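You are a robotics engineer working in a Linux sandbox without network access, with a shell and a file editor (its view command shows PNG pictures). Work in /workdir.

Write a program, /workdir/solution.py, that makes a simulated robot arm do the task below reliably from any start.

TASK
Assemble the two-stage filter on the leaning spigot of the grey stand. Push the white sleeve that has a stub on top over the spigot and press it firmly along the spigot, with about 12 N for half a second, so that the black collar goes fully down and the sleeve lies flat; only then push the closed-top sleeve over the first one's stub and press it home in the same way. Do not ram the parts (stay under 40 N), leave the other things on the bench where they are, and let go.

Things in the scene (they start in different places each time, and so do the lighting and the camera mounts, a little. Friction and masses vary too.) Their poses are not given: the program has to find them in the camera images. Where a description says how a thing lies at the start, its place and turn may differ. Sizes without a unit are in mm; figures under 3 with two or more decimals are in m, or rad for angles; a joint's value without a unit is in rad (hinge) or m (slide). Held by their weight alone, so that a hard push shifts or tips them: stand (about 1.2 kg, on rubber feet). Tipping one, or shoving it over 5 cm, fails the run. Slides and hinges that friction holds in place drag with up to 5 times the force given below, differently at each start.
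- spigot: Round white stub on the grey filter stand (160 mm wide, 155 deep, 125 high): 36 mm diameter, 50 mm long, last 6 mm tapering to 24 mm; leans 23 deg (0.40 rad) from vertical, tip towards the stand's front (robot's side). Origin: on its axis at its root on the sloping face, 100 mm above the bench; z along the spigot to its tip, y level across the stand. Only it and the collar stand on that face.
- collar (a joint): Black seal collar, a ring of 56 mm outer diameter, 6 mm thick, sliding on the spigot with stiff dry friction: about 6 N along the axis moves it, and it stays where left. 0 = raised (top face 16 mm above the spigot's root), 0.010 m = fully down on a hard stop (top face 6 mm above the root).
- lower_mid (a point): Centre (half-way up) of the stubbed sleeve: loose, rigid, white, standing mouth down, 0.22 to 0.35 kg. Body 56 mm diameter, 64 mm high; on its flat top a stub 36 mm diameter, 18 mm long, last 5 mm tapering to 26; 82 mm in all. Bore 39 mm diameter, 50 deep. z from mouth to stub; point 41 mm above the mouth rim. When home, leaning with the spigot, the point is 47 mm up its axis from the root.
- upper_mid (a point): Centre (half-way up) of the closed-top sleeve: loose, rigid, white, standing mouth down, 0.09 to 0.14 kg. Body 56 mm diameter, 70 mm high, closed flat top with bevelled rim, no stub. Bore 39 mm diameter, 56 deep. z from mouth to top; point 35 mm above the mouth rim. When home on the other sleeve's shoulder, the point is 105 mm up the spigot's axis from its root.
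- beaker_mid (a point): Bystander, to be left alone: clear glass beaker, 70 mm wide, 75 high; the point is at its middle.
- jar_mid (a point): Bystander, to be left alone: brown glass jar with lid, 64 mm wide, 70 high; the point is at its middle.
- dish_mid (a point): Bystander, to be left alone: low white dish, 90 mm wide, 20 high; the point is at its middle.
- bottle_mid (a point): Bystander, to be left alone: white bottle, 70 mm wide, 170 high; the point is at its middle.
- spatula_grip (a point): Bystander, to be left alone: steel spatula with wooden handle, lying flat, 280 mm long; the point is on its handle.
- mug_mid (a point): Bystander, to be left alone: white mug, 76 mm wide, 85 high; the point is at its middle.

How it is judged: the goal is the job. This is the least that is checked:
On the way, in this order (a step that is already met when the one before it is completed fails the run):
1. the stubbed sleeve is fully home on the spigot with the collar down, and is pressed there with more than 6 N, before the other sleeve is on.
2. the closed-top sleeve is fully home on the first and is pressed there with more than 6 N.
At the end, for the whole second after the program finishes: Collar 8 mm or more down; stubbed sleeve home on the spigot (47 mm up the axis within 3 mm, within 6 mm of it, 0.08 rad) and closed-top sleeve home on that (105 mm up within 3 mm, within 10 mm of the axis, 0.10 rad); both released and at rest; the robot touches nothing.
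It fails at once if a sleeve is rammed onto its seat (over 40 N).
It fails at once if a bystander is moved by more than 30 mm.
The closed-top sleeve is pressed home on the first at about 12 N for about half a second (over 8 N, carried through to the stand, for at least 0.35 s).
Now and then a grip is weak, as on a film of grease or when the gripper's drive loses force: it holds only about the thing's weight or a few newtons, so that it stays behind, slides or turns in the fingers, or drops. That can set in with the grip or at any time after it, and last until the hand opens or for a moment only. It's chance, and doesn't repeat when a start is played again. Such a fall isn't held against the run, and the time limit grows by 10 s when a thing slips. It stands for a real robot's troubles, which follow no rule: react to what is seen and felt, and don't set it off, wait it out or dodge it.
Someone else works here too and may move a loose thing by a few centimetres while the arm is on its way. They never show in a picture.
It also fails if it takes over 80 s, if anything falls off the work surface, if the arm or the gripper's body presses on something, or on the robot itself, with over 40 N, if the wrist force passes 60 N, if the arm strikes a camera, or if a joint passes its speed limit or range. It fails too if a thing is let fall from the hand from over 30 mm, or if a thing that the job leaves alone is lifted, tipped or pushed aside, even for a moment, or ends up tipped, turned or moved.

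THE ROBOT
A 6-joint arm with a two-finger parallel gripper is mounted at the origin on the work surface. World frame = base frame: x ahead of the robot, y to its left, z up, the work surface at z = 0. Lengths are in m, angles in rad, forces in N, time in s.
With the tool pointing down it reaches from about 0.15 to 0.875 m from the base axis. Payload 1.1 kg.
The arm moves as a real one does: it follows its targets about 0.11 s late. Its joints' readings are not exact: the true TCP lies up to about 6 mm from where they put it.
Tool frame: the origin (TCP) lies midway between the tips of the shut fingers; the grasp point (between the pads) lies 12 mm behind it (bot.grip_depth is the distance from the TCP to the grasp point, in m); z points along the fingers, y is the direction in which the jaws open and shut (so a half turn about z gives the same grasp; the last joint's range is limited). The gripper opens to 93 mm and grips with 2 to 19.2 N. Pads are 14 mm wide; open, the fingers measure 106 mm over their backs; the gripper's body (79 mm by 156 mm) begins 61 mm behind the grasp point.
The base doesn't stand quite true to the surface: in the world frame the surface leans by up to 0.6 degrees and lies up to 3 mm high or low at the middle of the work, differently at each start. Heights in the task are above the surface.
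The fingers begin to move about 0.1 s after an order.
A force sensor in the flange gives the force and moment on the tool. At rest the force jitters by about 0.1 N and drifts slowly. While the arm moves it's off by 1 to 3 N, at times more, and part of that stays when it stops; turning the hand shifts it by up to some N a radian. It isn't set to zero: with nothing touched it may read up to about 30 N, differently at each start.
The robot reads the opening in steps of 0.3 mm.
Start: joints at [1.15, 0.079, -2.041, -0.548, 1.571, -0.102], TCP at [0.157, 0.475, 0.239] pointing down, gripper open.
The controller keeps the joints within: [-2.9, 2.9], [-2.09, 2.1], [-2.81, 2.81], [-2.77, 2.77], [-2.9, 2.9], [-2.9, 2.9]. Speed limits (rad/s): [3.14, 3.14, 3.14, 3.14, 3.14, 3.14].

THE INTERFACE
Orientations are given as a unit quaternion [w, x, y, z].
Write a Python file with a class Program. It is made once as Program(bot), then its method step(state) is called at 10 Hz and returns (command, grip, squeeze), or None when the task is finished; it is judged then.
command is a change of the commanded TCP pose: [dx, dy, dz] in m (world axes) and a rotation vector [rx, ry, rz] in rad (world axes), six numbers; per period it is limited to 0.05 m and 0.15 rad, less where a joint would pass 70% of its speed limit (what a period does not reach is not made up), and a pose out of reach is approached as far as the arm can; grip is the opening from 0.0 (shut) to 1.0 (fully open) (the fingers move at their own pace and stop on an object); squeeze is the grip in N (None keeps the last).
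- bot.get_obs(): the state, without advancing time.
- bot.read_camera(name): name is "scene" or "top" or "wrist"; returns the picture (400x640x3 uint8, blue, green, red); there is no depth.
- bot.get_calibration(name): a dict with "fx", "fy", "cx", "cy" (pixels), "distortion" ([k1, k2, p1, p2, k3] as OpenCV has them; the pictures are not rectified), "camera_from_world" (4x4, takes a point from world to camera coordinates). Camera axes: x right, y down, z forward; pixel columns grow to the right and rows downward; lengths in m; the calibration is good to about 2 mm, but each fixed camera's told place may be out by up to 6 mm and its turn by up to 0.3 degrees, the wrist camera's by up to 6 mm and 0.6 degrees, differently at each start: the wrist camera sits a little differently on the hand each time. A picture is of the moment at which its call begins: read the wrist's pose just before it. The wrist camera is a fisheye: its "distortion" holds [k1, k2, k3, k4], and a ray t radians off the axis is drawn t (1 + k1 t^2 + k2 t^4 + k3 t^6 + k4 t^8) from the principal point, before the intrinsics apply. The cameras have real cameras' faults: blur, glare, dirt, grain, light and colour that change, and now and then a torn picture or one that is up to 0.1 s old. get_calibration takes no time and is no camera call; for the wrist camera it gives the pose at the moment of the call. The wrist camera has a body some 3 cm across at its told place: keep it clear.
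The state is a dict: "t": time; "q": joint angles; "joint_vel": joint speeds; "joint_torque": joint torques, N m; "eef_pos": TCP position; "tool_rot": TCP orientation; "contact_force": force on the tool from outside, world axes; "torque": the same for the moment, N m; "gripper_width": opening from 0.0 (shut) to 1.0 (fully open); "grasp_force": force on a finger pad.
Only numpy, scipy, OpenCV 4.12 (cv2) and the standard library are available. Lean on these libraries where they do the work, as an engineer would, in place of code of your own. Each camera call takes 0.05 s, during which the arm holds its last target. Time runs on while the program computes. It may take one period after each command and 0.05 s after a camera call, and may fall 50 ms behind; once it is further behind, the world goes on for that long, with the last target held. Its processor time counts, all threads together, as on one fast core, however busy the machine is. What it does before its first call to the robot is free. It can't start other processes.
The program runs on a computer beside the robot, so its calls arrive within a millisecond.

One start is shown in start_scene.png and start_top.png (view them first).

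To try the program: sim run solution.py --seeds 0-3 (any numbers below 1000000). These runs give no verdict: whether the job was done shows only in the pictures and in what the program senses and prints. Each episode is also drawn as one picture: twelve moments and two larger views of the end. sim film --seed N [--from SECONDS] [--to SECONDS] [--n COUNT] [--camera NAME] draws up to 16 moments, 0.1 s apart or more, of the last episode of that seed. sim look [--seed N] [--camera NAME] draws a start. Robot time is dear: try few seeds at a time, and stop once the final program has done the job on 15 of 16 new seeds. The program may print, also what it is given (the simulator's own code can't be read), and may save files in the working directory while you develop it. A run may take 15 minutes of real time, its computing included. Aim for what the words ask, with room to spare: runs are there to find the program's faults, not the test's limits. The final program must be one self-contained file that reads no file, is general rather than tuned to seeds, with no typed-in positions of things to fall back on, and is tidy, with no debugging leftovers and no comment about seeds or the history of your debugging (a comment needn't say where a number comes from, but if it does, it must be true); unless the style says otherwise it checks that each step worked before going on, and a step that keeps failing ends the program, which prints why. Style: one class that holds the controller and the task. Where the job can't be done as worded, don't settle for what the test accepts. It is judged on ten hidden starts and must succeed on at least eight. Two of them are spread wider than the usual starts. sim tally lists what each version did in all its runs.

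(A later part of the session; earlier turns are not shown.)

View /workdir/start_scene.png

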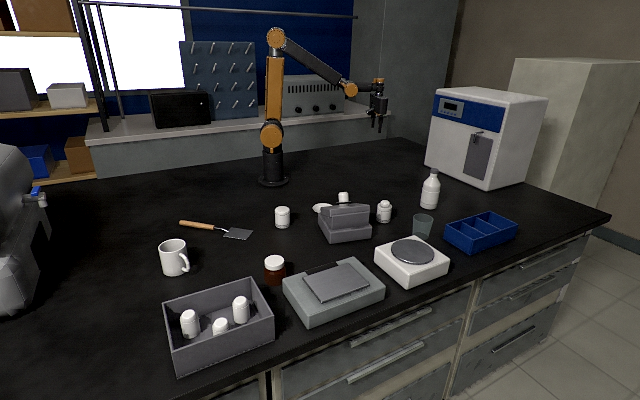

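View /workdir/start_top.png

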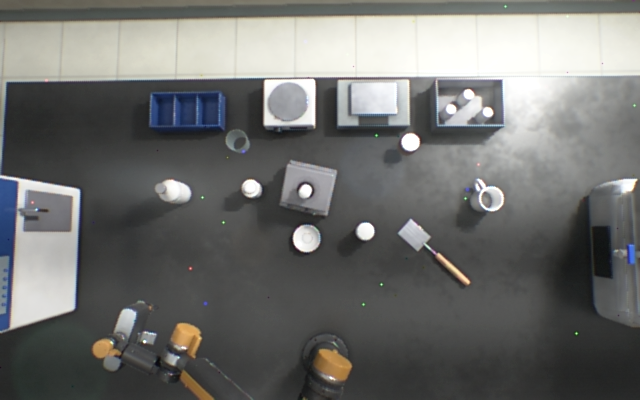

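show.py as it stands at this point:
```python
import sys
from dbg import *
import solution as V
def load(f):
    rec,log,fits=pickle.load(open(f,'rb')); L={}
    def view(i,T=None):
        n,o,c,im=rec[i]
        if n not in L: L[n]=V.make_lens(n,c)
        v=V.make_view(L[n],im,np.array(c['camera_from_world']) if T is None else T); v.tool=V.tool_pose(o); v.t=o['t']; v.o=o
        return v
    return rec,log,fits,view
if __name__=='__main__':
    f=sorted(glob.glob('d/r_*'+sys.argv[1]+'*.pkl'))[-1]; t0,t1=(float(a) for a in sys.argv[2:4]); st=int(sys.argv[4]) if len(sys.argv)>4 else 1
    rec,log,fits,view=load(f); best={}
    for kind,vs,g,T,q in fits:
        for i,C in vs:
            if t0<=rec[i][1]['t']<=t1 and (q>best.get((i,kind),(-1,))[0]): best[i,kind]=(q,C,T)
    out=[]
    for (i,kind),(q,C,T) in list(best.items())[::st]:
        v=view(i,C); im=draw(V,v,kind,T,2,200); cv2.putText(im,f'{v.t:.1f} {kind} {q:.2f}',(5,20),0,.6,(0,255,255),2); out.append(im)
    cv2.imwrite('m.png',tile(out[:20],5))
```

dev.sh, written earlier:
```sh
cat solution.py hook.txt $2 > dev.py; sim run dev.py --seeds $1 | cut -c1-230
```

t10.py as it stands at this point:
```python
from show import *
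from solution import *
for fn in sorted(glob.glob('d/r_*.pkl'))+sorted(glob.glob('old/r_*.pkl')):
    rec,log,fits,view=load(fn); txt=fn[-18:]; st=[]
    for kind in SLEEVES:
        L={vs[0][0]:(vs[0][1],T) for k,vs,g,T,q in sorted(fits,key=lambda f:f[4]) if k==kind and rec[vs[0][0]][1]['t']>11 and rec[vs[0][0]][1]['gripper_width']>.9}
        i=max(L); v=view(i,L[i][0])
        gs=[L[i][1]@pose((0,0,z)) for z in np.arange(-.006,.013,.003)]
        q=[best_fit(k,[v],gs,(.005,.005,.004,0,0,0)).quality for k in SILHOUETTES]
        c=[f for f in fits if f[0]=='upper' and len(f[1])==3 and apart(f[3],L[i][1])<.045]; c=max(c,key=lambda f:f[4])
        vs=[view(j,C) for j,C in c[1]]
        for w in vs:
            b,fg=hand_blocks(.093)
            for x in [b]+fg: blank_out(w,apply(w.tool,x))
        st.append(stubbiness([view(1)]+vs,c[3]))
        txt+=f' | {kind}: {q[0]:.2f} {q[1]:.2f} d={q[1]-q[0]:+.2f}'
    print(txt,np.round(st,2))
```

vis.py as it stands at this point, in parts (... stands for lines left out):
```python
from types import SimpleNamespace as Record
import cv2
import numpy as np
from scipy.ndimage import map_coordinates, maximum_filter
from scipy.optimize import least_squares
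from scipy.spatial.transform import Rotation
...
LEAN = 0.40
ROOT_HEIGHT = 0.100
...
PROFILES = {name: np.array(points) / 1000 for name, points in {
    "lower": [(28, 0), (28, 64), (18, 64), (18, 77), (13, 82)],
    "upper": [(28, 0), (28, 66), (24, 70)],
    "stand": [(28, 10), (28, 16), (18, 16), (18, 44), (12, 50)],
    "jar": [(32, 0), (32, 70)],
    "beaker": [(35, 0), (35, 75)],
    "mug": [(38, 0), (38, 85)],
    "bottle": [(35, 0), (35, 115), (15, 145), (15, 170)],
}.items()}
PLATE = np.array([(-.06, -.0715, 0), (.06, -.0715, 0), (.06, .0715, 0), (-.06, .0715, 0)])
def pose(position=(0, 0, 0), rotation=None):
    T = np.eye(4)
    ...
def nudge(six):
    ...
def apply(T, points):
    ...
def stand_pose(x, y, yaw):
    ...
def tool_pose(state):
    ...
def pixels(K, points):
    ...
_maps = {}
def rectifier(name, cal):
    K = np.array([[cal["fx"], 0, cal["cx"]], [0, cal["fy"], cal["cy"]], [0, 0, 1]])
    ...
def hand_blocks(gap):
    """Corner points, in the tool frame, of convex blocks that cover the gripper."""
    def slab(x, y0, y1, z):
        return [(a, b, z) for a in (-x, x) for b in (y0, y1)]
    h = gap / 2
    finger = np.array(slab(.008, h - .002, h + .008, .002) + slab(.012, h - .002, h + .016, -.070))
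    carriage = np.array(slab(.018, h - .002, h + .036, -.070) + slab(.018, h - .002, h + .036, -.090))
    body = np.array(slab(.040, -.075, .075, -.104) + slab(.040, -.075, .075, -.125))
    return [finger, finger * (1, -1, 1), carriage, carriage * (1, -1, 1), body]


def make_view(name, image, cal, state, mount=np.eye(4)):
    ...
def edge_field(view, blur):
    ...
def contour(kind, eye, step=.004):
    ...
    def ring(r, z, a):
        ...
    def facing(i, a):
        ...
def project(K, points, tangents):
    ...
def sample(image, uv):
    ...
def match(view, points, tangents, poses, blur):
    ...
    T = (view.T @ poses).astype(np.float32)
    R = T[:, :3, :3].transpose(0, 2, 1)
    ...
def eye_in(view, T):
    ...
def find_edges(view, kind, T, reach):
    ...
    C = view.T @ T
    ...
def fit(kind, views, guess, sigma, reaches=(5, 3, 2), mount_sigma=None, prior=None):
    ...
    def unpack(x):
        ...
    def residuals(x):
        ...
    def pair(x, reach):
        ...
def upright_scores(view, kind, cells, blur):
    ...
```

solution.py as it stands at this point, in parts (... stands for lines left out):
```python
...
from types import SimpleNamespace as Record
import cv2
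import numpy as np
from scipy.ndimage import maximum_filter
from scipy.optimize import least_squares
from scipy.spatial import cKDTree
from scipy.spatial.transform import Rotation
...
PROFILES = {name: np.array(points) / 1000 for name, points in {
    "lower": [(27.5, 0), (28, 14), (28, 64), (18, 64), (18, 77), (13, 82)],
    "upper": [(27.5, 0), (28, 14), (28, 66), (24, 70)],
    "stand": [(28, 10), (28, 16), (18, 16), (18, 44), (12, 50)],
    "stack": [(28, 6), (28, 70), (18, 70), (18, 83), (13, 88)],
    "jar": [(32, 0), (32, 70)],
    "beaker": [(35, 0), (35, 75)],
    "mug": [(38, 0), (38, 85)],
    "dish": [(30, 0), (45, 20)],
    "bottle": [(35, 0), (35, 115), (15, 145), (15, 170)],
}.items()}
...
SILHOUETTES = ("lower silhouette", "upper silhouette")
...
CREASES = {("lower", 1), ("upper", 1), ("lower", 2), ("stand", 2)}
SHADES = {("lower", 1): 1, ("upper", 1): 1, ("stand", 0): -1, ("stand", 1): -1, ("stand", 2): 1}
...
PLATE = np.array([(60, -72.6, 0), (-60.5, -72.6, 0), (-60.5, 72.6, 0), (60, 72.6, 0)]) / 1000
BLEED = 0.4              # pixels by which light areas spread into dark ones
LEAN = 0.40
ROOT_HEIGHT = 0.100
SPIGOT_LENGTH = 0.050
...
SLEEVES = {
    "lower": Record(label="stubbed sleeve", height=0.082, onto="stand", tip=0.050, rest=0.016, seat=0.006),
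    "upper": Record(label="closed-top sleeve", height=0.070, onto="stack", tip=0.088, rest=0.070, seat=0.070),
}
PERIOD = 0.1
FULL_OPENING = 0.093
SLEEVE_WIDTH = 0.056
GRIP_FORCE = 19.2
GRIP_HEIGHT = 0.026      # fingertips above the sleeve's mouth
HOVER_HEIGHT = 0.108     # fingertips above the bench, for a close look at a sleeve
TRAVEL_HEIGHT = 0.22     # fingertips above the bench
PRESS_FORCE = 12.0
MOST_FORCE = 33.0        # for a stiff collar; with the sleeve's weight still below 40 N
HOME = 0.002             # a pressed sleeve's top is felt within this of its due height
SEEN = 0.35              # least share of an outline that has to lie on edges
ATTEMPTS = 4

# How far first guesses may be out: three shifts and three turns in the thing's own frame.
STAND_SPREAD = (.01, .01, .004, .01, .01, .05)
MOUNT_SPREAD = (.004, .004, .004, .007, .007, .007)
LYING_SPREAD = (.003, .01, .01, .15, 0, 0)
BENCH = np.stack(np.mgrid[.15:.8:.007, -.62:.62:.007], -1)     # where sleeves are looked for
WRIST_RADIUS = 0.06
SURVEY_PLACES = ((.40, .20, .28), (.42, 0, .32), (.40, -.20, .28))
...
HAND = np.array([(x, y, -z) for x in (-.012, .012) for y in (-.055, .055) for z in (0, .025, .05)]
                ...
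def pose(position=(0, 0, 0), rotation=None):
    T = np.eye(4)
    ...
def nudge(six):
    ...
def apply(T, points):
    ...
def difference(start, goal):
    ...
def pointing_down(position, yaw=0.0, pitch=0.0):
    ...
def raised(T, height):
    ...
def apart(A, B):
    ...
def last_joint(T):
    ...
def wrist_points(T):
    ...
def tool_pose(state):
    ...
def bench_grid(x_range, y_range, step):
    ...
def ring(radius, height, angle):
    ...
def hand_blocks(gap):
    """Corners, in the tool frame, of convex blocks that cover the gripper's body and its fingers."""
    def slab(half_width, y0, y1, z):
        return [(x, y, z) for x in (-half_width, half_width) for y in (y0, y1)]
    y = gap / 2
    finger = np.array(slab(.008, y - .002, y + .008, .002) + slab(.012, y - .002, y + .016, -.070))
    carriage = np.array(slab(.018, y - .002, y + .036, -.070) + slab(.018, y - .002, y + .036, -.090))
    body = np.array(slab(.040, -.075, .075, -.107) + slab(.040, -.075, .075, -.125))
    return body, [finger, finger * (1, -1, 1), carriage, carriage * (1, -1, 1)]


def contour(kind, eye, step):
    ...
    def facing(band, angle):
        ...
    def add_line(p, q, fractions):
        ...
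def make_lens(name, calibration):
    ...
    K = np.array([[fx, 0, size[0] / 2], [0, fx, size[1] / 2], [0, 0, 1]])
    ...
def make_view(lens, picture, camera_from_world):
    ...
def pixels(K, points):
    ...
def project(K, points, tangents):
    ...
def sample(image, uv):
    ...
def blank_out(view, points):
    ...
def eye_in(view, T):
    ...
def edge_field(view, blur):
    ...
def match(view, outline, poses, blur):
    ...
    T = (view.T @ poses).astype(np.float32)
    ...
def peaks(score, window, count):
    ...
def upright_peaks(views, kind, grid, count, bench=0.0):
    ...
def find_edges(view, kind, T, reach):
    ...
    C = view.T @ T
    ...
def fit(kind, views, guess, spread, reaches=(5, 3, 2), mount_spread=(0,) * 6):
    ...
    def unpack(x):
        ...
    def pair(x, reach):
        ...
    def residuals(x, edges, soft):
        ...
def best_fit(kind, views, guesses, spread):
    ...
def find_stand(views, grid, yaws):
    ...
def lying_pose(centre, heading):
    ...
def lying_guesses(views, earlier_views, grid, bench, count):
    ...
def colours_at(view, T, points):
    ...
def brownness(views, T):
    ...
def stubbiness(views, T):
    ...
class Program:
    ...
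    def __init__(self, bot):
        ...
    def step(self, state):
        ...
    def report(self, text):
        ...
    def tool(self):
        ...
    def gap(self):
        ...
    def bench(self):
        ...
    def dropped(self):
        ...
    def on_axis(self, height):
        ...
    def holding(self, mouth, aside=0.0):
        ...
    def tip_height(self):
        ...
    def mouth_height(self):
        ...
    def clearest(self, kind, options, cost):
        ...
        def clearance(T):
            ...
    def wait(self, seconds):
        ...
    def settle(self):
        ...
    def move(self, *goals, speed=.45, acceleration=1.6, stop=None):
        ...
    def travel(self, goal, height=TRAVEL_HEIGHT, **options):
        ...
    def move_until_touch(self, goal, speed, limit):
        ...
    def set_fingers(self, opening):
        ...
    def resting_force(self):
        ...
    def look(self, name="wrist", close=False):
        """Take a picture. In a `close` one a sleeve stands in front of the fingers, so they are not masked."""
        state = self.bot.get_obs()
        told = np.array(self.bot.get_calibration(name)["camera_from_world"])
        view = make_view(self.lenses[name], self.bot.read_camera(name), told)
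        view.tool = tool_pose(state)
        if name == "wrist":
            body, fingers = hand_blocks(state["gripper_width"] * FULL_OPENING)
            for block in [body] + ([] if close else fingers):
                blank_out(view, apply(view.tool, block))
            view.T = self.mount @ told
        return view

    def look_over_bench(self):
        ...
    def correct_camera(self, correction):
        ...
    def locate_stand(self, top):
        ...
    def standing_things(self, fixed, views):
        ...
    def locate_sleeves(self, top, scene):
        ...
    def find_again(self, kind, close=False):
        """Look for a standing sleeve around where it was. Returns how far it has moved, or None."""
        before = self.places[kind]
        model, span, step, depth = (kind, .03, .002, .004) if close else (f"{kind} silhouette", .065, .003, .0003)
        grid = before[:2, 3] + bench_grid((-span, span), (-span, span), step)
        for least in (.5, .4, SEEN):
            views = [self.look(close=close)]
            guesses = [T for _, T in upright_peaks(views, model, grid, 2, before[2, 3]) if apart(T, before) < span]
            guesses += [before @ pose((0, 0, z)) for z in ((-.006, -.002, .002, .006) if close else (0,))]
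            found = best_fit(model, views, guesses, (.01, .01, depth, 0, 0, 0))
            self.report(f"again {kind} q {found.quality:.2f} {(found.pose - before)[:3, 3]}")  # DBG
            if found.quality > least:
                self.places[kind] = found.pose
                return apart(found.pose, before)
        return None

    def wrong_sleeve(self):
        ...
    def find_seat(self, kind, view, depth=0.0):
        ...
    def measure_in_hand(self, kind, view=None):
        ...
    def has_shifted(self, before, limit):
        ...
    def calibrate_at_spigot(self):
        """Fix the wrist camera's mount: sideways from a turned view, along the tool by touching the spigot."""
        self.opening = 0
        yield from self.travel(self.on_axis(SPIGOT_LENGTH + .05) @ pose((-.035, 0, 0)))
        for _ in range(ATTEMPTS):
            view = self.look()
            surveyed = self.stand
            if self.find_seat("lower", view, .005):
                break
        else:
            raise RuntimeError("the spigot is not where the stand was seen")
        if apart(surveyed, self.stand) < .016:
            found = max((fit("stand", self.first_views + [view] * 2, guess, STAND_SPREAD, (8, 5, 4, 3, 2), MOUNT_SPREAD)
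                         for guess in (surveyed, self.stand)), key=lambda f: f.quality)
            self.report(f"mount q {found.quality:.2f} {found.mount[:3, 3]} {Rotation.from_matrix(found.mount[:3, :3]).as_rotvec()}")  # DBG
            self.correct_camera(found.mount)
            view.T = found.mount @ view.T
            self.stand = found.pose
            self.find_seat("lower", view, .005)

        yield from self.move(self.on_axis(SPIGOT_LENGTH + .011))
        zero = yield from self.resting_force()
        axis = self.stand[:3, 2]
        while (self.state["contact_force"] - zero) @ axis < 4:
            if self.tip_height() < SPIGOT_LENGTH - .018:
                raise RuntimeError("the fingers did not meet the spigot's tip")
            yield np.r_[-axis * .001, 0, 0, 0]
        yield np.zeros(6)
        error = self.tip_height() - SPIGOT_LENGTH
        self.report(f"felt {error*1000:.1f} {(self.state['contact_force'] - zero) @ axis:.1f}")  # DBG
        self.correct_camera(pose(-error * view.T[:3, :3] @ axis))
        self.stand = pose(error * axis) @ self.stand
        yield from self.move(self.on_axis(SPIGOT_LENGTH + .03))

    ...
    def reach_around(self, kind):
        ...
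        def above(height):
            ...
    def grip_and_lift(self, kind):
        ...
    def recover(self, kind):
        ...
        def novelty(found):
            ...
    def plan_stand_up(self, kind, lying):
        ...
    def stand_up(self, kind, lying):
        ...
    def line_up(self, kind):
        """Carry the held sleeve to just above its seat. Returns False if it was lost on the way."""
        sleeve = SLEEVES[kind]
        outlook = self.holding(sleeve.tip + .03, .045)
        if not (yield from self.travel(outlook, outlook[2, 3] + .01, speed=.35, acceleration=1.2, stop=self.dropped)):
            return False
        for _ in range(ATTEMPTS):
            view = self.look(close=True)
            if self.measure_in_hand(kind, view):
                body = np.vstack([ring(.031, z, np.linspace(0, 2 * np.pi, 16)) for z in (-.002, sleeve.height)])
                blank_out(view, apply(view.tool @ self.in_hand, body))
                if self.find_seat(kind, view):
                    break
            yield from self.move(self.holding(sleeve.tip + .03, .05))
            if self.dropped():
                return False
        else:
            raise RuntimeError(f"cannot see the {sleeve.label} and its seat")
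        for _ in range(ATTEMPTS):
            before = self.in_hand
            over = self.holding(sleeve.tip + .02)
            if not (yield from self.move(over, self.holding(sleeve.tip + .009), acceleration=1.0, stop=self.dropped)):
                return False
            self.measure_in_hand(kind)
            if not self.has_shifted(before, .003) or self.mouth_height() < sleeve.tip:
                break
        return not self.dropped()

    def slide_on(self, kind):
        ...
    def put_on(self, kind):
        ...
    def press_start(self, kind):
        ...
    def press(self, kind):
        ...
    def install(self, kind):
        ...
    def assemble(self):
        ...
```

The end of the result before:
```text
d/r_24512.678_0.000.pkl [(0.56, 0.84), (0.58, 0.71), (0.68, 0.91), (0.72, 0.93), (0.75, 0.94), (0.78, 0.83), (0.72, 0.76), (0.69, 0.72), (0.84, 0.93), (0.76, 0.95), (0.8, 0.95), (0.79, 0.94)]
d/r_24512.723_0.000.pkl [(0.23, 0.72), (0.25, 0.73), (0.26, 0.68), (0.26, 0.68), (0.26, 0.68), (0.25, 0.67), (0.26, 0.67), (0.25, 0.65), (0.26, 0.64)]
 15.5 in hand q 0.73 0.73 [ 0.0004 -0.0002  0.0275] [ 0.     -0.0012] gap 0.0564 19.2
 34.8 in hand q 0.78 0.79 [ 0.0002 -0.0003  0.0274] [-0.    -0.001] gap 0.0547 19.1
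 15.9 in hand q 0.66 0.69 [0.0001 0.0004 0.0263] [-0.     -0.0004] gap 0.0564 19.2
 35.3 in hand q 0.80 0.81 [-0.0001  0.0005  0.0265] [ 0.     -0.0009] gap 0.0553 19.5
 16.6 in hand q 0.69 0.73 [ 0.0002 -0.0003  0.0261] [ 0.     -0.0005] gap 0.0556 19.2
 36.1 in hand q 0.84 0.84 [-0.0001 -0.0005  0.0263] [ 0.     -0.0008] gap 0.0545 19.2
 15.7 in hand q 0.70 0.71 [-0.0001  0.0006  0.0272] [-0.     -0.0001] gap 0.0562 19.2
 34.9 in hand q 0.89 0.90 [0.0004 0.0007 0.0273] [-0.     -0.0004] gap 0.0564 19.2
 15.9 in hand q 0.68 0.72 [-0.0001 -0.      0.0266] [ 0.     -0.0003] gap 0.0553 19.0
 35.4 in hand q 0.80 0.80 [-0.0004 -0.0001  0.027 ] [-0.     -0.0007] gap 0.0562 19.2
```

```bash
cd /workdir; sed -i 's/for least in (.5, .4, SEEN):/for least in (.55, .5, .42):/' solution.py; mv d/r_* old/; sh dev.sh 25,26,28,29 f_drop.txt | grep -vE "\[\(|stub -?0|stand at|mount q|  q 0"
```

```text
seed 25: ran (47.4 s, 5.1 s of it while the program computed)
  peaks (forces smoothed over 0.04 s; joint_speed as a share of its limit): {'wrist_N': 14.82, 'joint_speed': 0.59}
  printed:
      9.4 s  felt -2.9 10.8
     10.0 s  stubbed sleeve at [0.428 0.272]
     10.0 s  closed-top sleeve at [ 0.38  -0.352]
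     15.2 s  which 0.90 0.90
     23.7 s  mouth 12.0 [-2.7014  0.5762  7.0897]
     30.7 s  pressed the stubbed sleeve with 14 N, -0.5 mm from home
    INJECT 37.5167 upper [ 0.4028 -0.2942  0.2412]
     38.1 s  looking for the closed-top sleeve
     43.5 s  seated 0.34 standing 0.36 [ 0.7665 -0.5584 -0.0046] lying 0.24 0.24 [ 0.5899 -0.0605  0.024 ] [0.5082 0.8612 0.    ]
     43.5 s  giving up: the closed-top sleeve was not found again
    d/r_24657.184_0.000
seed 26: ran (75.23 s, 5.38 s of it while the program computed)
  peaks (forces smoothed over 0.04 s; joint_speed as a share of its limit): {'wrist_N': 14.23, 'joint_speed': 0.63}
  printed:
      9.5 s  felt -4.4 8.7
     10.1 s  stubbed sleeve at [0.574 0.312]
     10.1 s  closed-top sleeve at [ 0.599 -0.267]
     15.2 s  which 0.84 0.80
     23.7 s  mouth 11.3 [-4.3987  1.0296 12.1472]
     30.5 s  pressed the stubbed sleeve with 13 N, -0.0 mm from home
    INJECT 37.7167 upper [ 0.5861 -0.1402  0.2339]
     38.3 s  looking for the closed-top sleeve
     43.4 s  seated 0.27 standing 0.30 [ 0.7674 -0.5633 -0.0051] lying 0.48 0.48 [ 0.4027 -0.2179  0.0258] [0.7248 0.689  0.    ]
     43.4 s  standing the closed-top sleeve up
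     43.4 s  plan [0.026, 0.027, 0.021, 0.0, 0.004, -0.032] [ 0.4331 -0.1887  0.0203] [ 0.5     0.5    -0.7071]
     49.3 s  lying q 0.70 [-0.0026  0.0021 -0.0005  0.      0.     -0.0092]
     69.2 s  mouth 64.9 [-1.0328  0.7747  4.6356]
     73.3 s  pressed the closed-top sleeve with 12 N, -0.1 mm from home
     73.9 s  the filter is assembled
    d/r_24657.140_0.000
seed 28: ran (72.39 s, 6.14 s of it while the program computed)
  peaks (forces smoothed over 0.04 s; joint_speed as a share of its limit): {'wrist_N': 15.0, 'joint_speed': 0.62}
  printed:
      9.0 s  felt 2.7 10.6
      9.6 s  stubbed sleeve at [ 0.565 -0.155]
      9.6 s  closed-top sleeve at [0.459 0.252]
     14.5 s  which 0.89 0.78
    INJECT 17.0083 lower [ 0.5611 -0.1187  0.2054]
     17.6 s  looking for the stubbed sleeve
     23.2 s  seated 0.17 standing 0.27 [ 0.328  -0.2351 -0.0001] lying 0.49 0.49 [ 0.5927 -0.0347  0.0293] [ 0.9814 -0.1919  0.    ]
     23.2 s  standing the stubbed sleeve up
     23.2 s  plan [0.027, -1.008, 0.02, -1.01, 0.004, -1.013] [ 0.5712 -0.146   0.0254] [ 0.2706  0.6533 -0.7071]
     27.9 s  lying q 0.66 [-0.0001  0.0026 -0.002  -0.      0.      0.0263]
     49.0 s  mouth 9.7 [-2.805  -2.7108 10.157 ]
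     55.6 s  pressed the stubbed sleeve with 14 N, -0.5 mm from home
     66.4 s  mouth 68.9 [-1.4541 -1.6983  5.0226]
     70.5 s  pressed the closed-top sleeve with 13 N, +0.6 mm from home
     71.1 s  the filter is assembled
    d/r_24657.242_0.000
seed 29: ran (27.34 s, 4.84 s of it while the program computed)
  peaks (forces smoothed over 0.04 s; joint_speed as a share of its limit): {'wrist_N': 10.0, 'joint_speed': 0.58}
  printed:
      9.7 s  felt -5.2 9.4
     10.3 s  stubbed sleeve at [ 0.462 -0.207]
     10.3 s  closed-top sleeve at [0.548 0.336]
     14.4 s  which 0.89 0.88
    INJECT 17.05 lower [ 0.4844 -0.1448  0.2067]
     17.6 s  looking for the stubbed sleeve
     23.1 s  seated 0.17 standing 0.31 [ 0.2856  0.0153 -0.0019] lying 0.51 0.51 [ 0.3735 -0.1486  0.0281] [-0.8686  0.4955  0.    ]
     23.1 s  standing the stubbed sleeve up
     23.1 s  plan [-1.008, -0.02, -1.01, -0.008, -1.013, -0.031] [ 0.3369 -0.1247  0.0269] [-0.6124  0.6124 -0.5   ]
     23.1 s  giving up: the fallen stubbed sleeve cannot be reached safely
    d/r_24657.881_0.000
seed 25 drawn, picture: /workdir/pics/film_32_25.png
seed 26 drawn, picture: /workdir/pics/film_32_26.png
seed 28 drawn, picture: /workdir/pics/film_32_28.png
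seed 29 drawn, picture: /workdir/pics/film_32_29.png
4 run
```

```bash
cd /workdir; grep -E "seat q|mount|felt|mouth" d/r_24657.140*.txt d/r_24657.184*.txt old/r_24057.268*.txt old/r_24057.197*.txt| cut -d: -f2; python3 show.py 657.140 6 25; sed -i "s#glob.glob('old/r_\*.pkl')#glob.glob('old/r_24[0-4]*.pkl')#" t10.py; sed -i "s/        i=max(L)/        if not L: continue\n        i=max(L)/; s/c=max(c,key=lambda f:f\[4\])/c=c or [f for f in fits if f[0]=='upper silhouette' and len(f[1])==3 and apart(f[3],L[i][1])<.045]\n        if not c: continue\n        c=max(c,key=lambda f:f[4])/" t10.py; python3 t10.py
```

View /workdir/m.png

```text
  6.5 seat q 0.62 [ 0.0094  0.0056  0.0006  0.0008 -0.0006 -0.002 ]
  6.5 mount q 0.75 [-0.0002  0.0055  0.0019] [-0.0016 -0.0125  0.003 ]
  6.5 seat q 0.64 [ 0.      0.0001 -0.0002 -0.0008 -0.0005 -0.0003]
  9.5 felt -4.4 8.7
 18.9 seat q 0.79 [ 0.0005  0.0008  0.0002 -0.0034 -0.0022  0.0037]
 23.7 mouth 11.3 [-4.3987  1.0296 12.1472]
 65.4 seat q 0.63 [-0.0002 -0.0001 -0.0001  0.0018 -0.0004 -0.0037]
 69.2 mouth 64.9 [-1.0328  0.7747  4.6356]
  6.5 seat q 0.76 [ 0.0078 -0.0057  0.0009 -0.0039  0.0009  0.0009]
  6.5 mount q 0.81 [-0.0062  0.0031  0.0007] [ 0.0046 -0.0017 -0.0038]
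  6.5 seat q 0.81 [ 0.0001  0.0001 -0.0005 -0.0005  0.0005 -0.0015]
  9.4 felt -2.9 10.8
 19.0 seat q 0.78 [ 0.0009  0.0001  0.0004 -0.0027 -0.      0.002 ]
 23.7 mouth 12.0 [-2.7014  0.5762  7.0897]
  4.3 stand at [ 0.616 -0.13   0.1  ], match 0.83 mount [0.0013 0.0028 0.0035]
  6.9 seat q 0.75 [-0.0003 -0.0011 -0.0017  0.0013  0.0017 -0.0031]
  9.5 felt -2.1 9.0
 18.0 seat q 0.83 [ 0.0007 -0.0002  0.0002 -0.0007  0.0007  0.0018]
 21.9 mouth 16.4 [-3.2988  1.7629  9.3466]
 39.5 seat q 0.57 [ 0.0003 -0.0007  0.0001  0.0014 -0.0033 -0.0048]
 42.9 mouth 69.2 [-2.9836  0.7001  6.5284]
  4.3 stand at [0.601 0.135 0.1  ], match 0.85 mount [-0.0024  0.0009  0.0036]
  7.5 seat q 0.74 [ 0.0003 -0.0038 -0.001   0.0016  0.0017  0.0021]
 10.3 felt -5.2 9.8
 17.5 seat q 0.78 [ 0.0003 -0.0001  0.0001 -0.0008  0.0002  0.004 ]
 21.6 mouth 16.3 [-3.3332 -2.8199  8.9764]
 35.3 seat q 0.72 [-0.0009 -0.0018 -0.0001 -0.0023 -0.0006 -0.0005]
 38.7 mouth 69.2 [-2.3841  0.9056  5.7835]
4657.140_0.000.pkl | lower: 0.82 0.73 d=-0.09 | upper: 0.80 0.93 d=+0.13 [ 0.   -0.01]
4657.184_0.000.pkl | lower: 0.96 0.78 d=-0.18 | upper: 0.00 0.00 d=+0.00 [0.27 0.16]
4657.242_0.000.pkl | lower: 0.54 0.48 d=-0.06 | upper: 0.49 0.63 d=+0.14 [0.18 0.08]
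4657.881_0.000.pkl []
4057.197_0.000.pkl | lower: 0.95 0.78 d=-0.16 | upper: 0.74 0.85 d=+0.11 [ 0.22 -0.03]
4057.268_0.000.pkl | lower: 0.92 0.80 d=-0.12 | upper: 0.79 0.92 d=+0.14 [ 0.17 -0.02]
4057.458_0.000.pkl | lower: 0.97 0.83 d=-0.14 | upper: 0.81 0.97 d=+0.16 [ 0.15 -0.04]
4057.465_0.000.pkl | lower: 0.85 0.77 d=-0.09 | upper: 0.78 0.94 d=+0.16 [ 0.2  -0.03]
4101.007_0.000.pkl | lower: 0.94 0.84 d=-0.10 | upper: 0.76 0.92 d=+0.15 [0.18 0.02]
4102.032_0.000.pkl | lower: 0.92 0.79 d=-0.13 | upper: 0.83 0.95 d=+0.11 [ 0.19 -0.05]
4109.803_0.000.pkl | lower: 0.82 0.67 d=-0.15 | upper: 0.87 0.99 d=+0.13 [0.2  0.01]
4116.911_0.000.pkl | lower: 0.94 0.83 d=-0.11 | upper: 0.78 0.89 d=+0.12 [0.19 0.03]
4399.626_0.000.pkl | lower: 0.97 0.83 d=-0.15 | upper: 0.82 0.95 d=+0.14 [ 0.24 -0.02]
4400.393_0.000.pkl | lower: 0.85 0.76 d=-0.10 | upper: 0.77 0.95 d=+0.19 [0.31 0.08]
4400.411_0.000.pkl | lower: 0.96 0.81 d=-0.15 | upper: 0.84 0.93 d=+0.09 [0.07 0.01]
4400.601_0.000.pkl | lower: 0.93 0.82 d=-0.11 | upper: 0.81 0.93 d=+0.11 [0.23 0.04]
```

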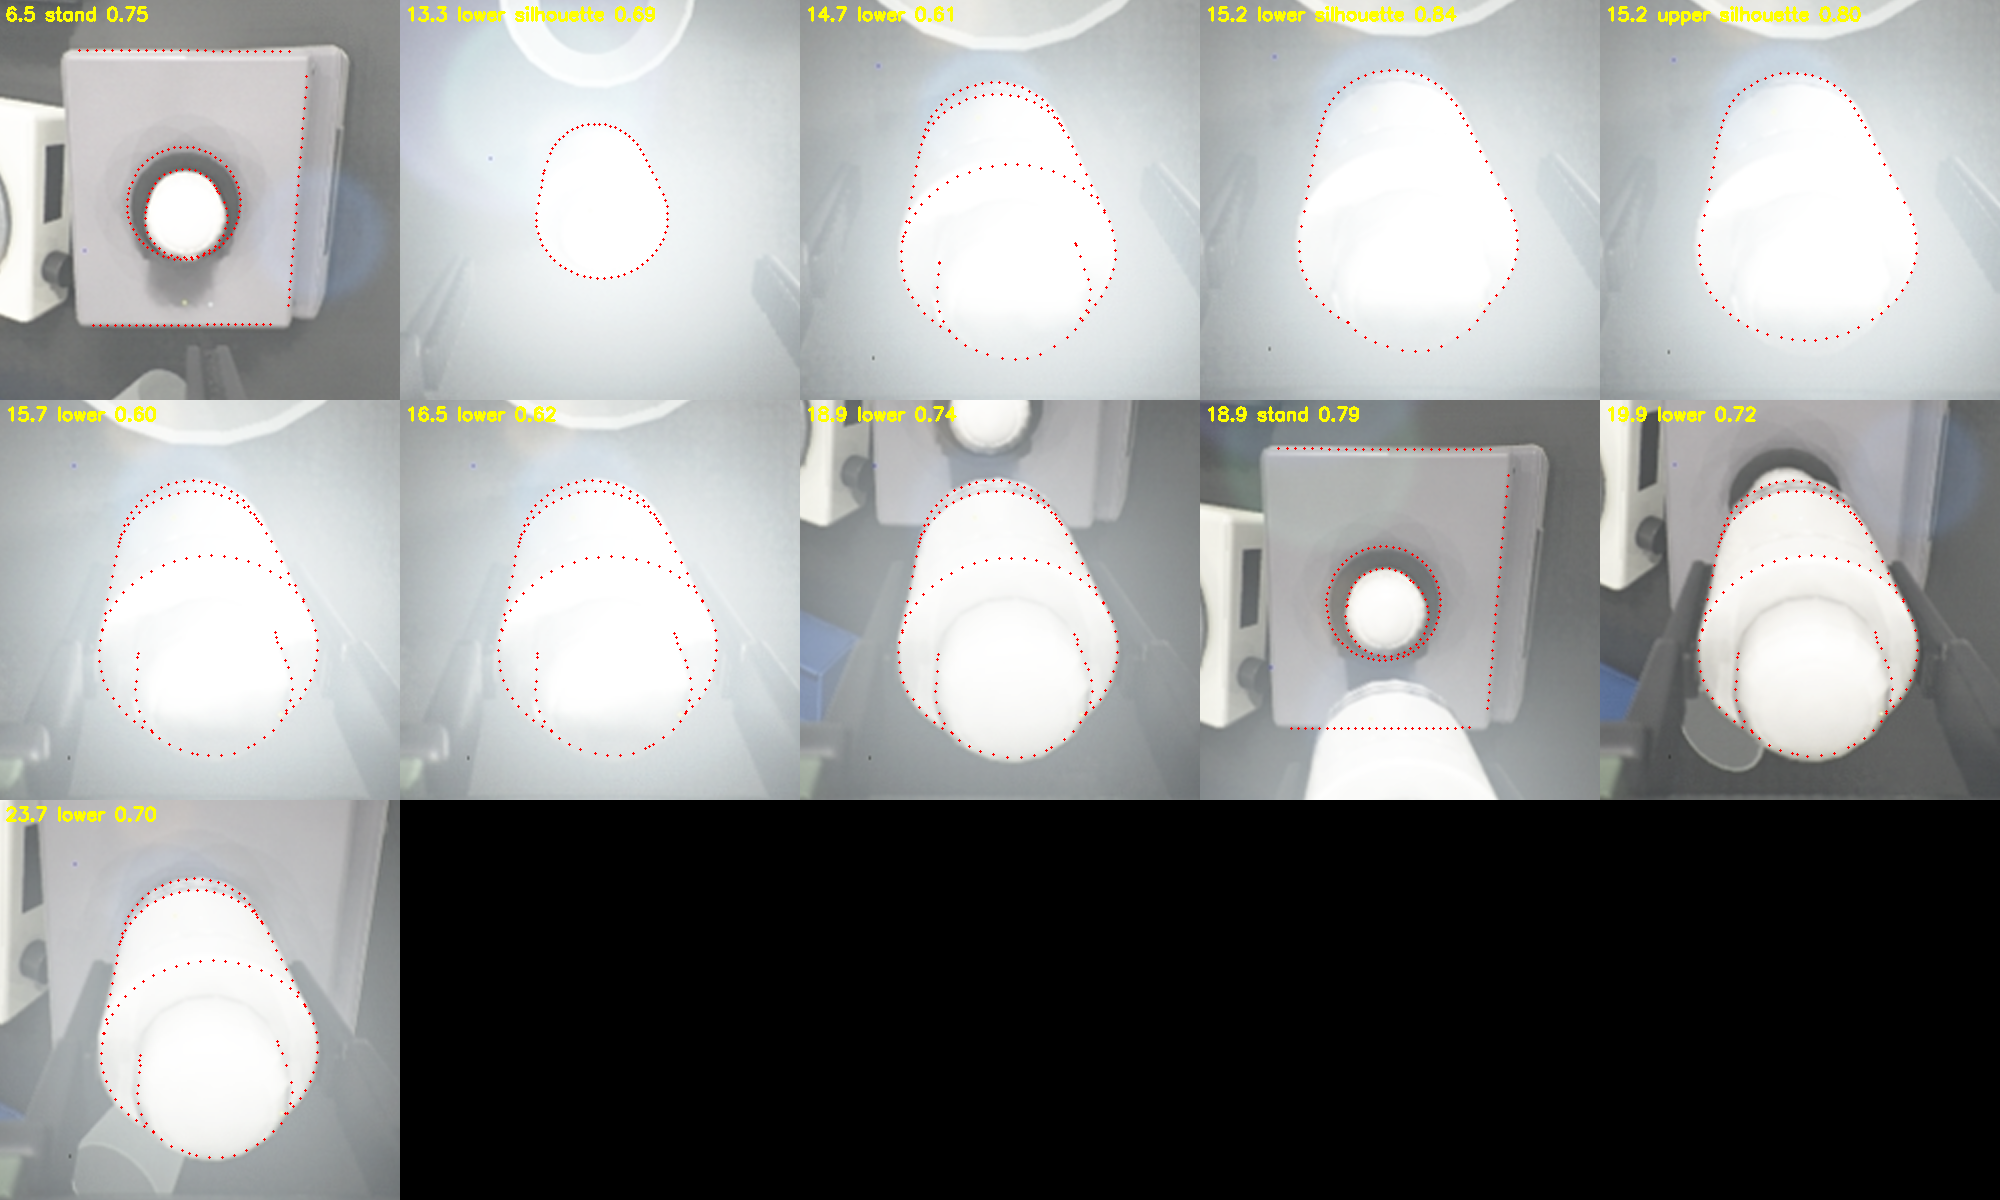

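```bash
cd /workdir; python3 - <<'E'
s=open('solution.py').read()
def rep(a,b):
    global s
    assert s.count(a)>=1,a
    s=s.replace(a,b)
rep('''            body, fingers = hand_blocks(state["gripper_width"] * FULL_OPENING)
            for block in [body] + ([] if close else fingers):
''','''            for block in [] if close else hand_blocks(state["gripper_width"] * FULL_OPENING):
''')
rep("return body, [finger, finger * (1, -1, 1), carriage, carriage * (1, -1, 1)]","return [finger, finger * (1, -1, 1), carriage, carriage * (1, -1, 1), body]")
rep("that cover the gripper's body and its fingers","that cover the gripper in the wrist picture")
rep("in front of the fingers, so they are not masked","in front of the gripper, which is then not masked")
rep("@ pose((-.035, 0, 0)))","@ pose((-OUTLOOK, 0, 0)))")
rep("self.holding(sleeve.tip + .03, .045)","self.holding(sleeve.tip + .03, OUTLOOK)")
rep("self.holding(sleeve.tip + .03, .05)","self.holding(sleeve.tip + .035, OUTLOOK + .005)")
rep("PRESS_FORCE = 12.0\n","OUTLOOK = 0.065          # hand aside of the spigot, so that the camera looks down its axis\nPRESS_FORCE = 12.0\n")
rep("self.stand) < .016","self.stand) < .02")
open('solution.py','w').write(s)
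E
mv d/r_* old/; sh dev.sh 30-37 | grep -vE "stand at|sleeve at|  q 0|drawn"; grep -h "seat q" d/*.txt
```

```text
seed 30: ran (50.38 s, 3.13 s of it while the program computed)
  peaks (forces smoothed over 0.04 s; joint_speed as a share of its limit): {'wrist_N': 14.37, 'joint_speed': 0.63}
  printed:
      6.4 s  mount q 0.83 [-0.0012  0.0045  0.0012] [ 0.0069 -0.0044 -0.002 ]
      9.1 s  felt -0.1 11.6
      9.7 s  [(1.31, [0.61, 0.24]), (1.32, [0.45, -0.35]), (0.4, [0.51, 0.54]), (0.21, [0.68, -0.29]), (0.21, [0.7, 0.3]), (0.1, [0.53, -0.53]), (0.56, [0.37, -0.04])]
      9.7 s  stub -0.22 [[0.51, 0.56, 0.06, 0.08], [0.51, -0.51, 0.06, 0.08], [0.51, 0.54, 0.04, 0.17], [0.36, -0.03, 0.04, 0.02]]
     16.1 s  which 0.69 0.60
     25.8 s  mouth 14.0 [-4.3252 -0.3891 12.3264]
     32.7 s  pressed the stubbed sleeve with 13 N, -0.1 mm from home
     44.2 s  mouth 67.2 [-2.3807  0.3393  8.0637]
     48.5 s  pressed the closed-top sleeve with 13 N, -0.1 mm from home
     49.1 s  the filter is assembled
    d/r_24771.231_0.000
seed 31: ran (46.46 s, 2.21 s of it while the program computed)
  peaks (forces smoothed over 0.04 s; joint_speed as a share of its limit): {'wrist_N': 13.46, 'joint_speed': 0.62}; upsets: ['lower_stage was moved 18 mm at 11.8 s']
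  printed:
      6.5 s  mount q 0.73 [ 0.0018  0.0007 -0.0002] [0.0076 0.0041 0.0072]
      9.2 s  felt -0.5 9.8
      9.8 s  [(1.47, [0.43, 0.19]), (1.2, [0.42, -0.17]), (0.38, [0.63, 0.53]), (0.25, [0.68, -0.32]), (0.82, [0.38, 0.04]), (0.65, [0.58, -0.49]), (0.19, [0.67, 0.28])]
      9.8 s  stub -0.21 [[0.64, 0.56, 0.06, 0.08], [0.57, -0.51, 0.06, 0.08], [0.63, 0.54, 0.04, 0.17], [0.37, 0.04, 0.04, 0.02]]
     14.7 s  which 0.96 0.83
     22.7 s  mouth 13.7 [-1.912   0.7495  5.7744]
     29.3 s  pressed the stubbed sleeve with 13 N, -0.3 mm from home
     40.4 s  mouth 68.5 [-1.498   0.0556  5.0136]
     44.6 s  pressed the closed-top sleeve with 12 N, -0.3 mm from home
     45.2 s  the filter is assembled
    d/r_24771.252_0.000
seed 32: ran (48.35 s, 2.6 s of it while the program computed)
  peaks (forces smoothed over 0.04 s; joint_speed as a share of its limit): {'wrist_N': 17.65, 'joint_speed': 0.57}
  printed:
      6.6 s  mount q 0.82 [0.0016 0.0023 0.0005] [ 0.0048 -0.0141  0.0056]
      9.7 s  felt -4.6 13.2
     10.3 s  [(1.23, [0.61, -0.31]), (1.04, [0.53, 0.25]), (0.25, [0.59, 0.46]), (0.37, [0.55, -0.42]), (0.65, [0.37, -0.05]), (0.43, [0.51, -0.49]), (0.25, [0.52, -0.54]), (0.2, [0.69, 0.31])]
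     10.3 s  stub -0.26 [[0.51, -0.55, 0.06, 0.08], [0.6, 0.49, 0.06, 0.08], [0.6, 0.47, 0.04, 0.17], [0.36, -0.06, 0.04, 0.02]]
     15.5 s  which 0.86 0.67
     23.4 s  mouth 12.9 [-4.695  -1.3159 12.379 ]
     29.9 s  pressed the stubbed sleeve with 15 N, -0.0 mm from home
     42.4 s  mouth 66.8 [-4.7412 -1.0005 12.4614]
     46.5 s  pressed the closed-top sleeve with 13 N, -0.2 mm from home
     47.0 s  the filter is assembled
    d/r_24771.047_0.000
seed 33: ran (47.58 s, 2.58 s of it while the program computed)
  peaks (forces smoothed over 0.04 s; joint_speed as a share of its limit): {'wrist_N': 19.99, 'joint_speed': 0.54}; upsets: ['lower_stage was moved 18 mm at 12.0 s']
  printed:
      6.6 s  mount q 0.78 [-0.0003 -0.0039 -0.0017] [ 0.0033 -0.0042  0.0067]
      9.3 s  felt 0.2 15.2
      9.9 s  [(1.46, [0.54, 0.24]), (1.32, [0.49, -0.21]), (0.44, [0.55, 0.48]), (0.54, [0.55, -0.46]), (0.26, [0.68, -0.33]), (0.34, [0.57, -0.54]), (0.77, [0.35, 0.04]), (0.42, [0.7, 0.27])]
      9.9 s  stub -0.21 [[0.54, 0.5, 0.06, 0.08], [0.57, -0.52, 0.06, 0.08], [0.54, 0.49, 0.04, 0.17], [0.33, 0.04, 0.04, 0.02]]
     15.1 s  which 0.91 0.78
     23.6 s  mouth 11.5 [-4.6233 -1.1519 12.3183]
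     30.0 s  pressed the stubbed sleeve with 16 N, -0.1 mm from home
     41.5 s  mouth 67.3 [-4.8364 -0.2905 15.3232]
     45.7 s  pressed the closed-top sleeve with 15 N, -0.3 mm from home
     46.3 s  the filter is assembled
    d/r_24771.049_0.000
seed 34: ran (48.66 s, 2.36 s of it while the program computed)
  peaks (forces smoothed over 0.04 s; joint_speed as a share of its limit): {'wrist_N': 13.38, 'joint_speed': 0.63}
  printed:
      6.4 s  mount q 0.76 [-0.0028  0.0056  0.0015] [ 0.0026  0.     -0.0018]
      9.3 s  felt -2.0 8.8
      9.9 s  [(1.54, [0.4, 0.18]), (1.37, [0.49, -0.12]), (0.71, [0.55, 0.47]), (0.13, [0.68, -0.32]), (0.41, [0.65, 0.31]), (0.65, [0.49, -0.53]), (0.52, [0.36, 0.01]), (0.39, [0.66, -0.27])]
      9.9 s  stub 0.18 [[0.47, -0.51, 0.06, 0.08], [0.54, 0.49, 0.06, 0.08], [0.54, 0.49, 0.04, 0.17], [0.35, -0.0, 0.04, 0.02]]
     14.9 s  which 0.91 0.76
     22.9 s  mouth 13.9 [-2.2573 -1.3384  7.1288]
     29.5 s  pressed the stubbed sleeve with 13 N, -0.4 mm from home
     42.5 s  mouth 66.8 [-3.1657  1.2018  8.184 ]
     46.8 s  pressed the closed-top sleeve with 12 N, -0.5 mm from home
     47.4 s  the filter is assembled
    d/r_24812.291_0.000
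seed 35: ran (50.1 s, 3.2 s of it while the program computed)
  peaks (forces smoothed over 0.04 s; joint_speed as a share of its limit): {'wrist_N': 16.71, 'joint_speed': 0.61}; upsets: ['lower_stage was moved 22 mm at 0.8 s']
  printed:
      6.3 s  mount q 0.79 [-0.      0.0042  0.0014] [ 0.0005 -0.0037 -0.006 ]
      8.9 s  felt 0.5 11.2
      9.5 s  [(1.24, [0.59, -0.3]), (1.19, [0.35, 0.23]), (0.06, [0.56, 0.49]), (0.34, [0.69, -0.26]), (0.4, [0.72, 0.28]), (0.22, [0.49, -0.5]), (0.67, [0.35, -0.04])]
      9.5 s  stub -0.18 [[0.57, 0.51, 0.06, 0.08], [0.5, -0.52, 0.06, 0.08], [0.57, 0.5, 0.04, 0.17], [0.33, -0.03, 0.04, 0.02]]
     14.5 s  which 0.88 0.78
     22.9 s  mouth 11.1 [-4.0047  0.9694  9.5623]
     29.6 s  pressed the stubbed sleeve with 15 N, -0.2 mm from home
     43.9 s  mouth 65.0 [-1.331  -1.3946  7.5221]
     48.2 s  pressed the closed-top sleeve with 13 N, -0.4 mm from home
     48.8 s  the filter is assembled
    d/r_24815.785_0.000
seed 36: ran (47.8 s, 2.75 s of it while the program computed)
  peaks (forces smoothed over 0.04 s; joint_speed as a share of its limit): {'wrist_N': 14.15, 'joint_speed': 0.55}
  printed:
      6.7 s  mount q 0.84 [0.0012 0.0017 0.0018] [ 0.0104 -0.0036 -0.0021]
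      9.3 s  felt -0.6 9.4
      9.9 s  [(1.59, [0.55, 0.22]), (1.17, [0.46, -0.37]), (0.36, [0.51, 0.45]), (0.19, [0.73, 0.28]), (0.21, [0.69, -0.33]), (0.41, [0.52, -0.52]), (0.57, [0.36, -0.06])]
      9.9 s  stub -0.12 [[0.51, 0.46, 0.06, 0.08], [0.51, -0.54, 0.06, 0.08], [0.51, 0.46, 0.04, 0.17], [0.35, -0.06, 0.04, 0.02]]
     14.8 s  which 0.94 0.78
     24.1 s  mouth 11.1 [-3.7514 -1.5773 10.6269]
     30.7 s  pressed the stubbed sleeve with 13 N, -0.7 mm from home
     41.8 s  mouth 66.4 [-2.1504  0.4089  6.6925]
     45.9 s  pressed the closed-top sleeve with 12 N, -0.8 mm from home
     46.5 s  the filter is assembled
    d/r_24816.950_0.000
seed 37: ran (49.68 s, 3.18 s of it while the program computed)
  peaks (forces smoothed over 0.04 s; joint_speed as a share of its limit): {'wrist_N': 16.02, 'joint_speed': 0.63}
  printed:
      6.7 s  mount q 0.78 [-0.0007  0.0035  0.0015] [ 0.005  -0.005   0.0019]
      9.5 s  felt -1.2 15.0
     10.1 s  [(1.54, [0.53, 0.28]), (0.29, [0.51, 0.47]), (1.08, [0.56, -0.29]), (0.52, [0.51, -0.54]), (0.57, [0.66, 0.29]), (0.31, [0.67, -0.28]), (0.42, [0.36, -0.02])]
     10.1 s  stub -0.12 [[0.51, 0.5, 0.06, 0.08], [0.51, -0.55, 0.06, 0.08], [0.51, 0.5, 0.04, 0.17], [0.35, -0.02, 0.04, 0.02]]
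     15.5 s  which 0.82 0.80
     24.9 s  mouth 11.9 [ 1.0186 -0.0853 -0.3893]
     31.1 s  pressed the stubbed sleeve with 13 N, -0.1 mm from home
     43.5 s  mouth 65.1 [-0.0336  0.1228 -0.0107]
     47.8 s  pressed the closed-top sleeve with 13 N, -0.2 mm from home
     48.4 s  the filter is assembled
    d/r_24816.955_0.000
8 run
  6.6 seat q 0.84 [ 0.0025  0.0023  0.0011 -0.0014 -0.0008 -0.0067]
  6.6 seat q 0.84 [ 0.     -0.     -0.0001 -0.0017  0.0007  0.0011]
 18.7 seat q 0.79 [ 0.0002  0.      0.0001 -0.0007 -0.0007  0.0001]
 38.6 seat q 0.73 [-0.0004 -0.0006 -0.0001  0.0053 -0.0013  0.0023]
  6.6 seat q 0.77 [-0.0047 -0.0056 -0.0036 -0.0023  0.0006 -0.0036]
  6.6 seat q 0.81 [ 0.0002 -0.0002 -0.0015 -0.0021  0.0011 -0.0024]
 18.6 seat q 0.81 [ 0.0005 -0.0001  0.0002 -0.0028 -0.0005  0.002 ]
 37.5 seat q 0.82 [ 0.0001 -0.0006  0.0001  0.0064  0.0001 -0.0036]
  6.4 seat q 0.74 [ 0.0057  0.0005 -0.0019 -0.004  -0.0009 -0.006 ]
  6.4 seat q 0.90 [ 0.0001  0.0001 -0.0007 -0.002   0.0002 -0.0009]
 20.6 seat q 0.81 [ 0.002   0.0003  0.0009 -0.0072 -0.0021  0.0174]
 40.2 seat q 0.66 [ 0.0002  0.0001  0.0001  0.0041  0.0002 -0.0072]
  6.5 seat q 0.67 [-0.0035  0.0002 -0.0036 -0.0044 -0.0011 -0.002 ]
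  6.5 seat q 0.73 [ 0.0002  0.     -0.001  -0.0007 -0.0013 -0.0007]
 18.2 seat q 0.69 [ 0.0008 -0.      0.0003 -0.0006 -0.0009  0.0009]
 36.6 seat q 0.82 [ 0.0001 -0.0001  0.      0.0037 -0.0038  0.0024]
  6.4 seat q 0.77 [ 0.0081  0.0012 -0.0021 -0.0093 -0.0022  0.0088]
  6.4 seat q 0.77 [ 0.0003 -0.0001 -0.001  -0.0019  0.0001 -0.0018]
 18.2 seat q 0.74 [ 0.0007  0.0001  0.0003 -0.0015 -0.0002  0.0019]
 38.6 seat q 0.83 [ 0.0002 -0.0006  0.0001  0.0051 -0.0004 -0.0006]
  6.3 seat q 0.82 [ 0.0055  0.0043 -0.0011 -0.0028 -0.0011  0.0011]
  6.3 seat q 0.81 [ 0.0001  0.     -0.0003 -0.0009  0.0007 -0.001 ]
 17.9 seat q 0.77 [ 0.0006  0.0002  0.0003 -0.002  -0.0012  0.0017]
 39.6 seat q 0.62 [ 0.0021 -0.0007  0.0008  0.0033 -0.0012 -0.0019]
  6.7 seat q 0.77 [ 0.0011  0.0002 -0.0031 -0.004  -0.0002 -0.0037]
  6.7 seat q 0.83 [ 0.0001 -0.     -0.0004 -0.0021  0.0005 -0.0009]
 19.1 seat q 0.79 [ 0.0004 -0.      0.0002 -0.0016 -0.0005  0.0015]
 37.9 seat q 0.83 [ 0.0012 -0.0004  0.0006  0.0058 -0.0018  0.0001]
  6.7 seat q 0.76 [ 0.0046  0.0032 -0.0008 -0.0051  0.0002  0.0027]
  6.7 seat q 0.79 [-0.0001 -0.      0.0005 -0.0021  0.0005  0.001 ]
 20.0 seat q 0.74 [ 0.0008  0.0002  0.0004 -0.0015 -0.0014  0.0012]
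 39.4 seat q 0.73 [-0.0004 -0.0006 -0.0002  0.0041  0.001   0.0017]
```

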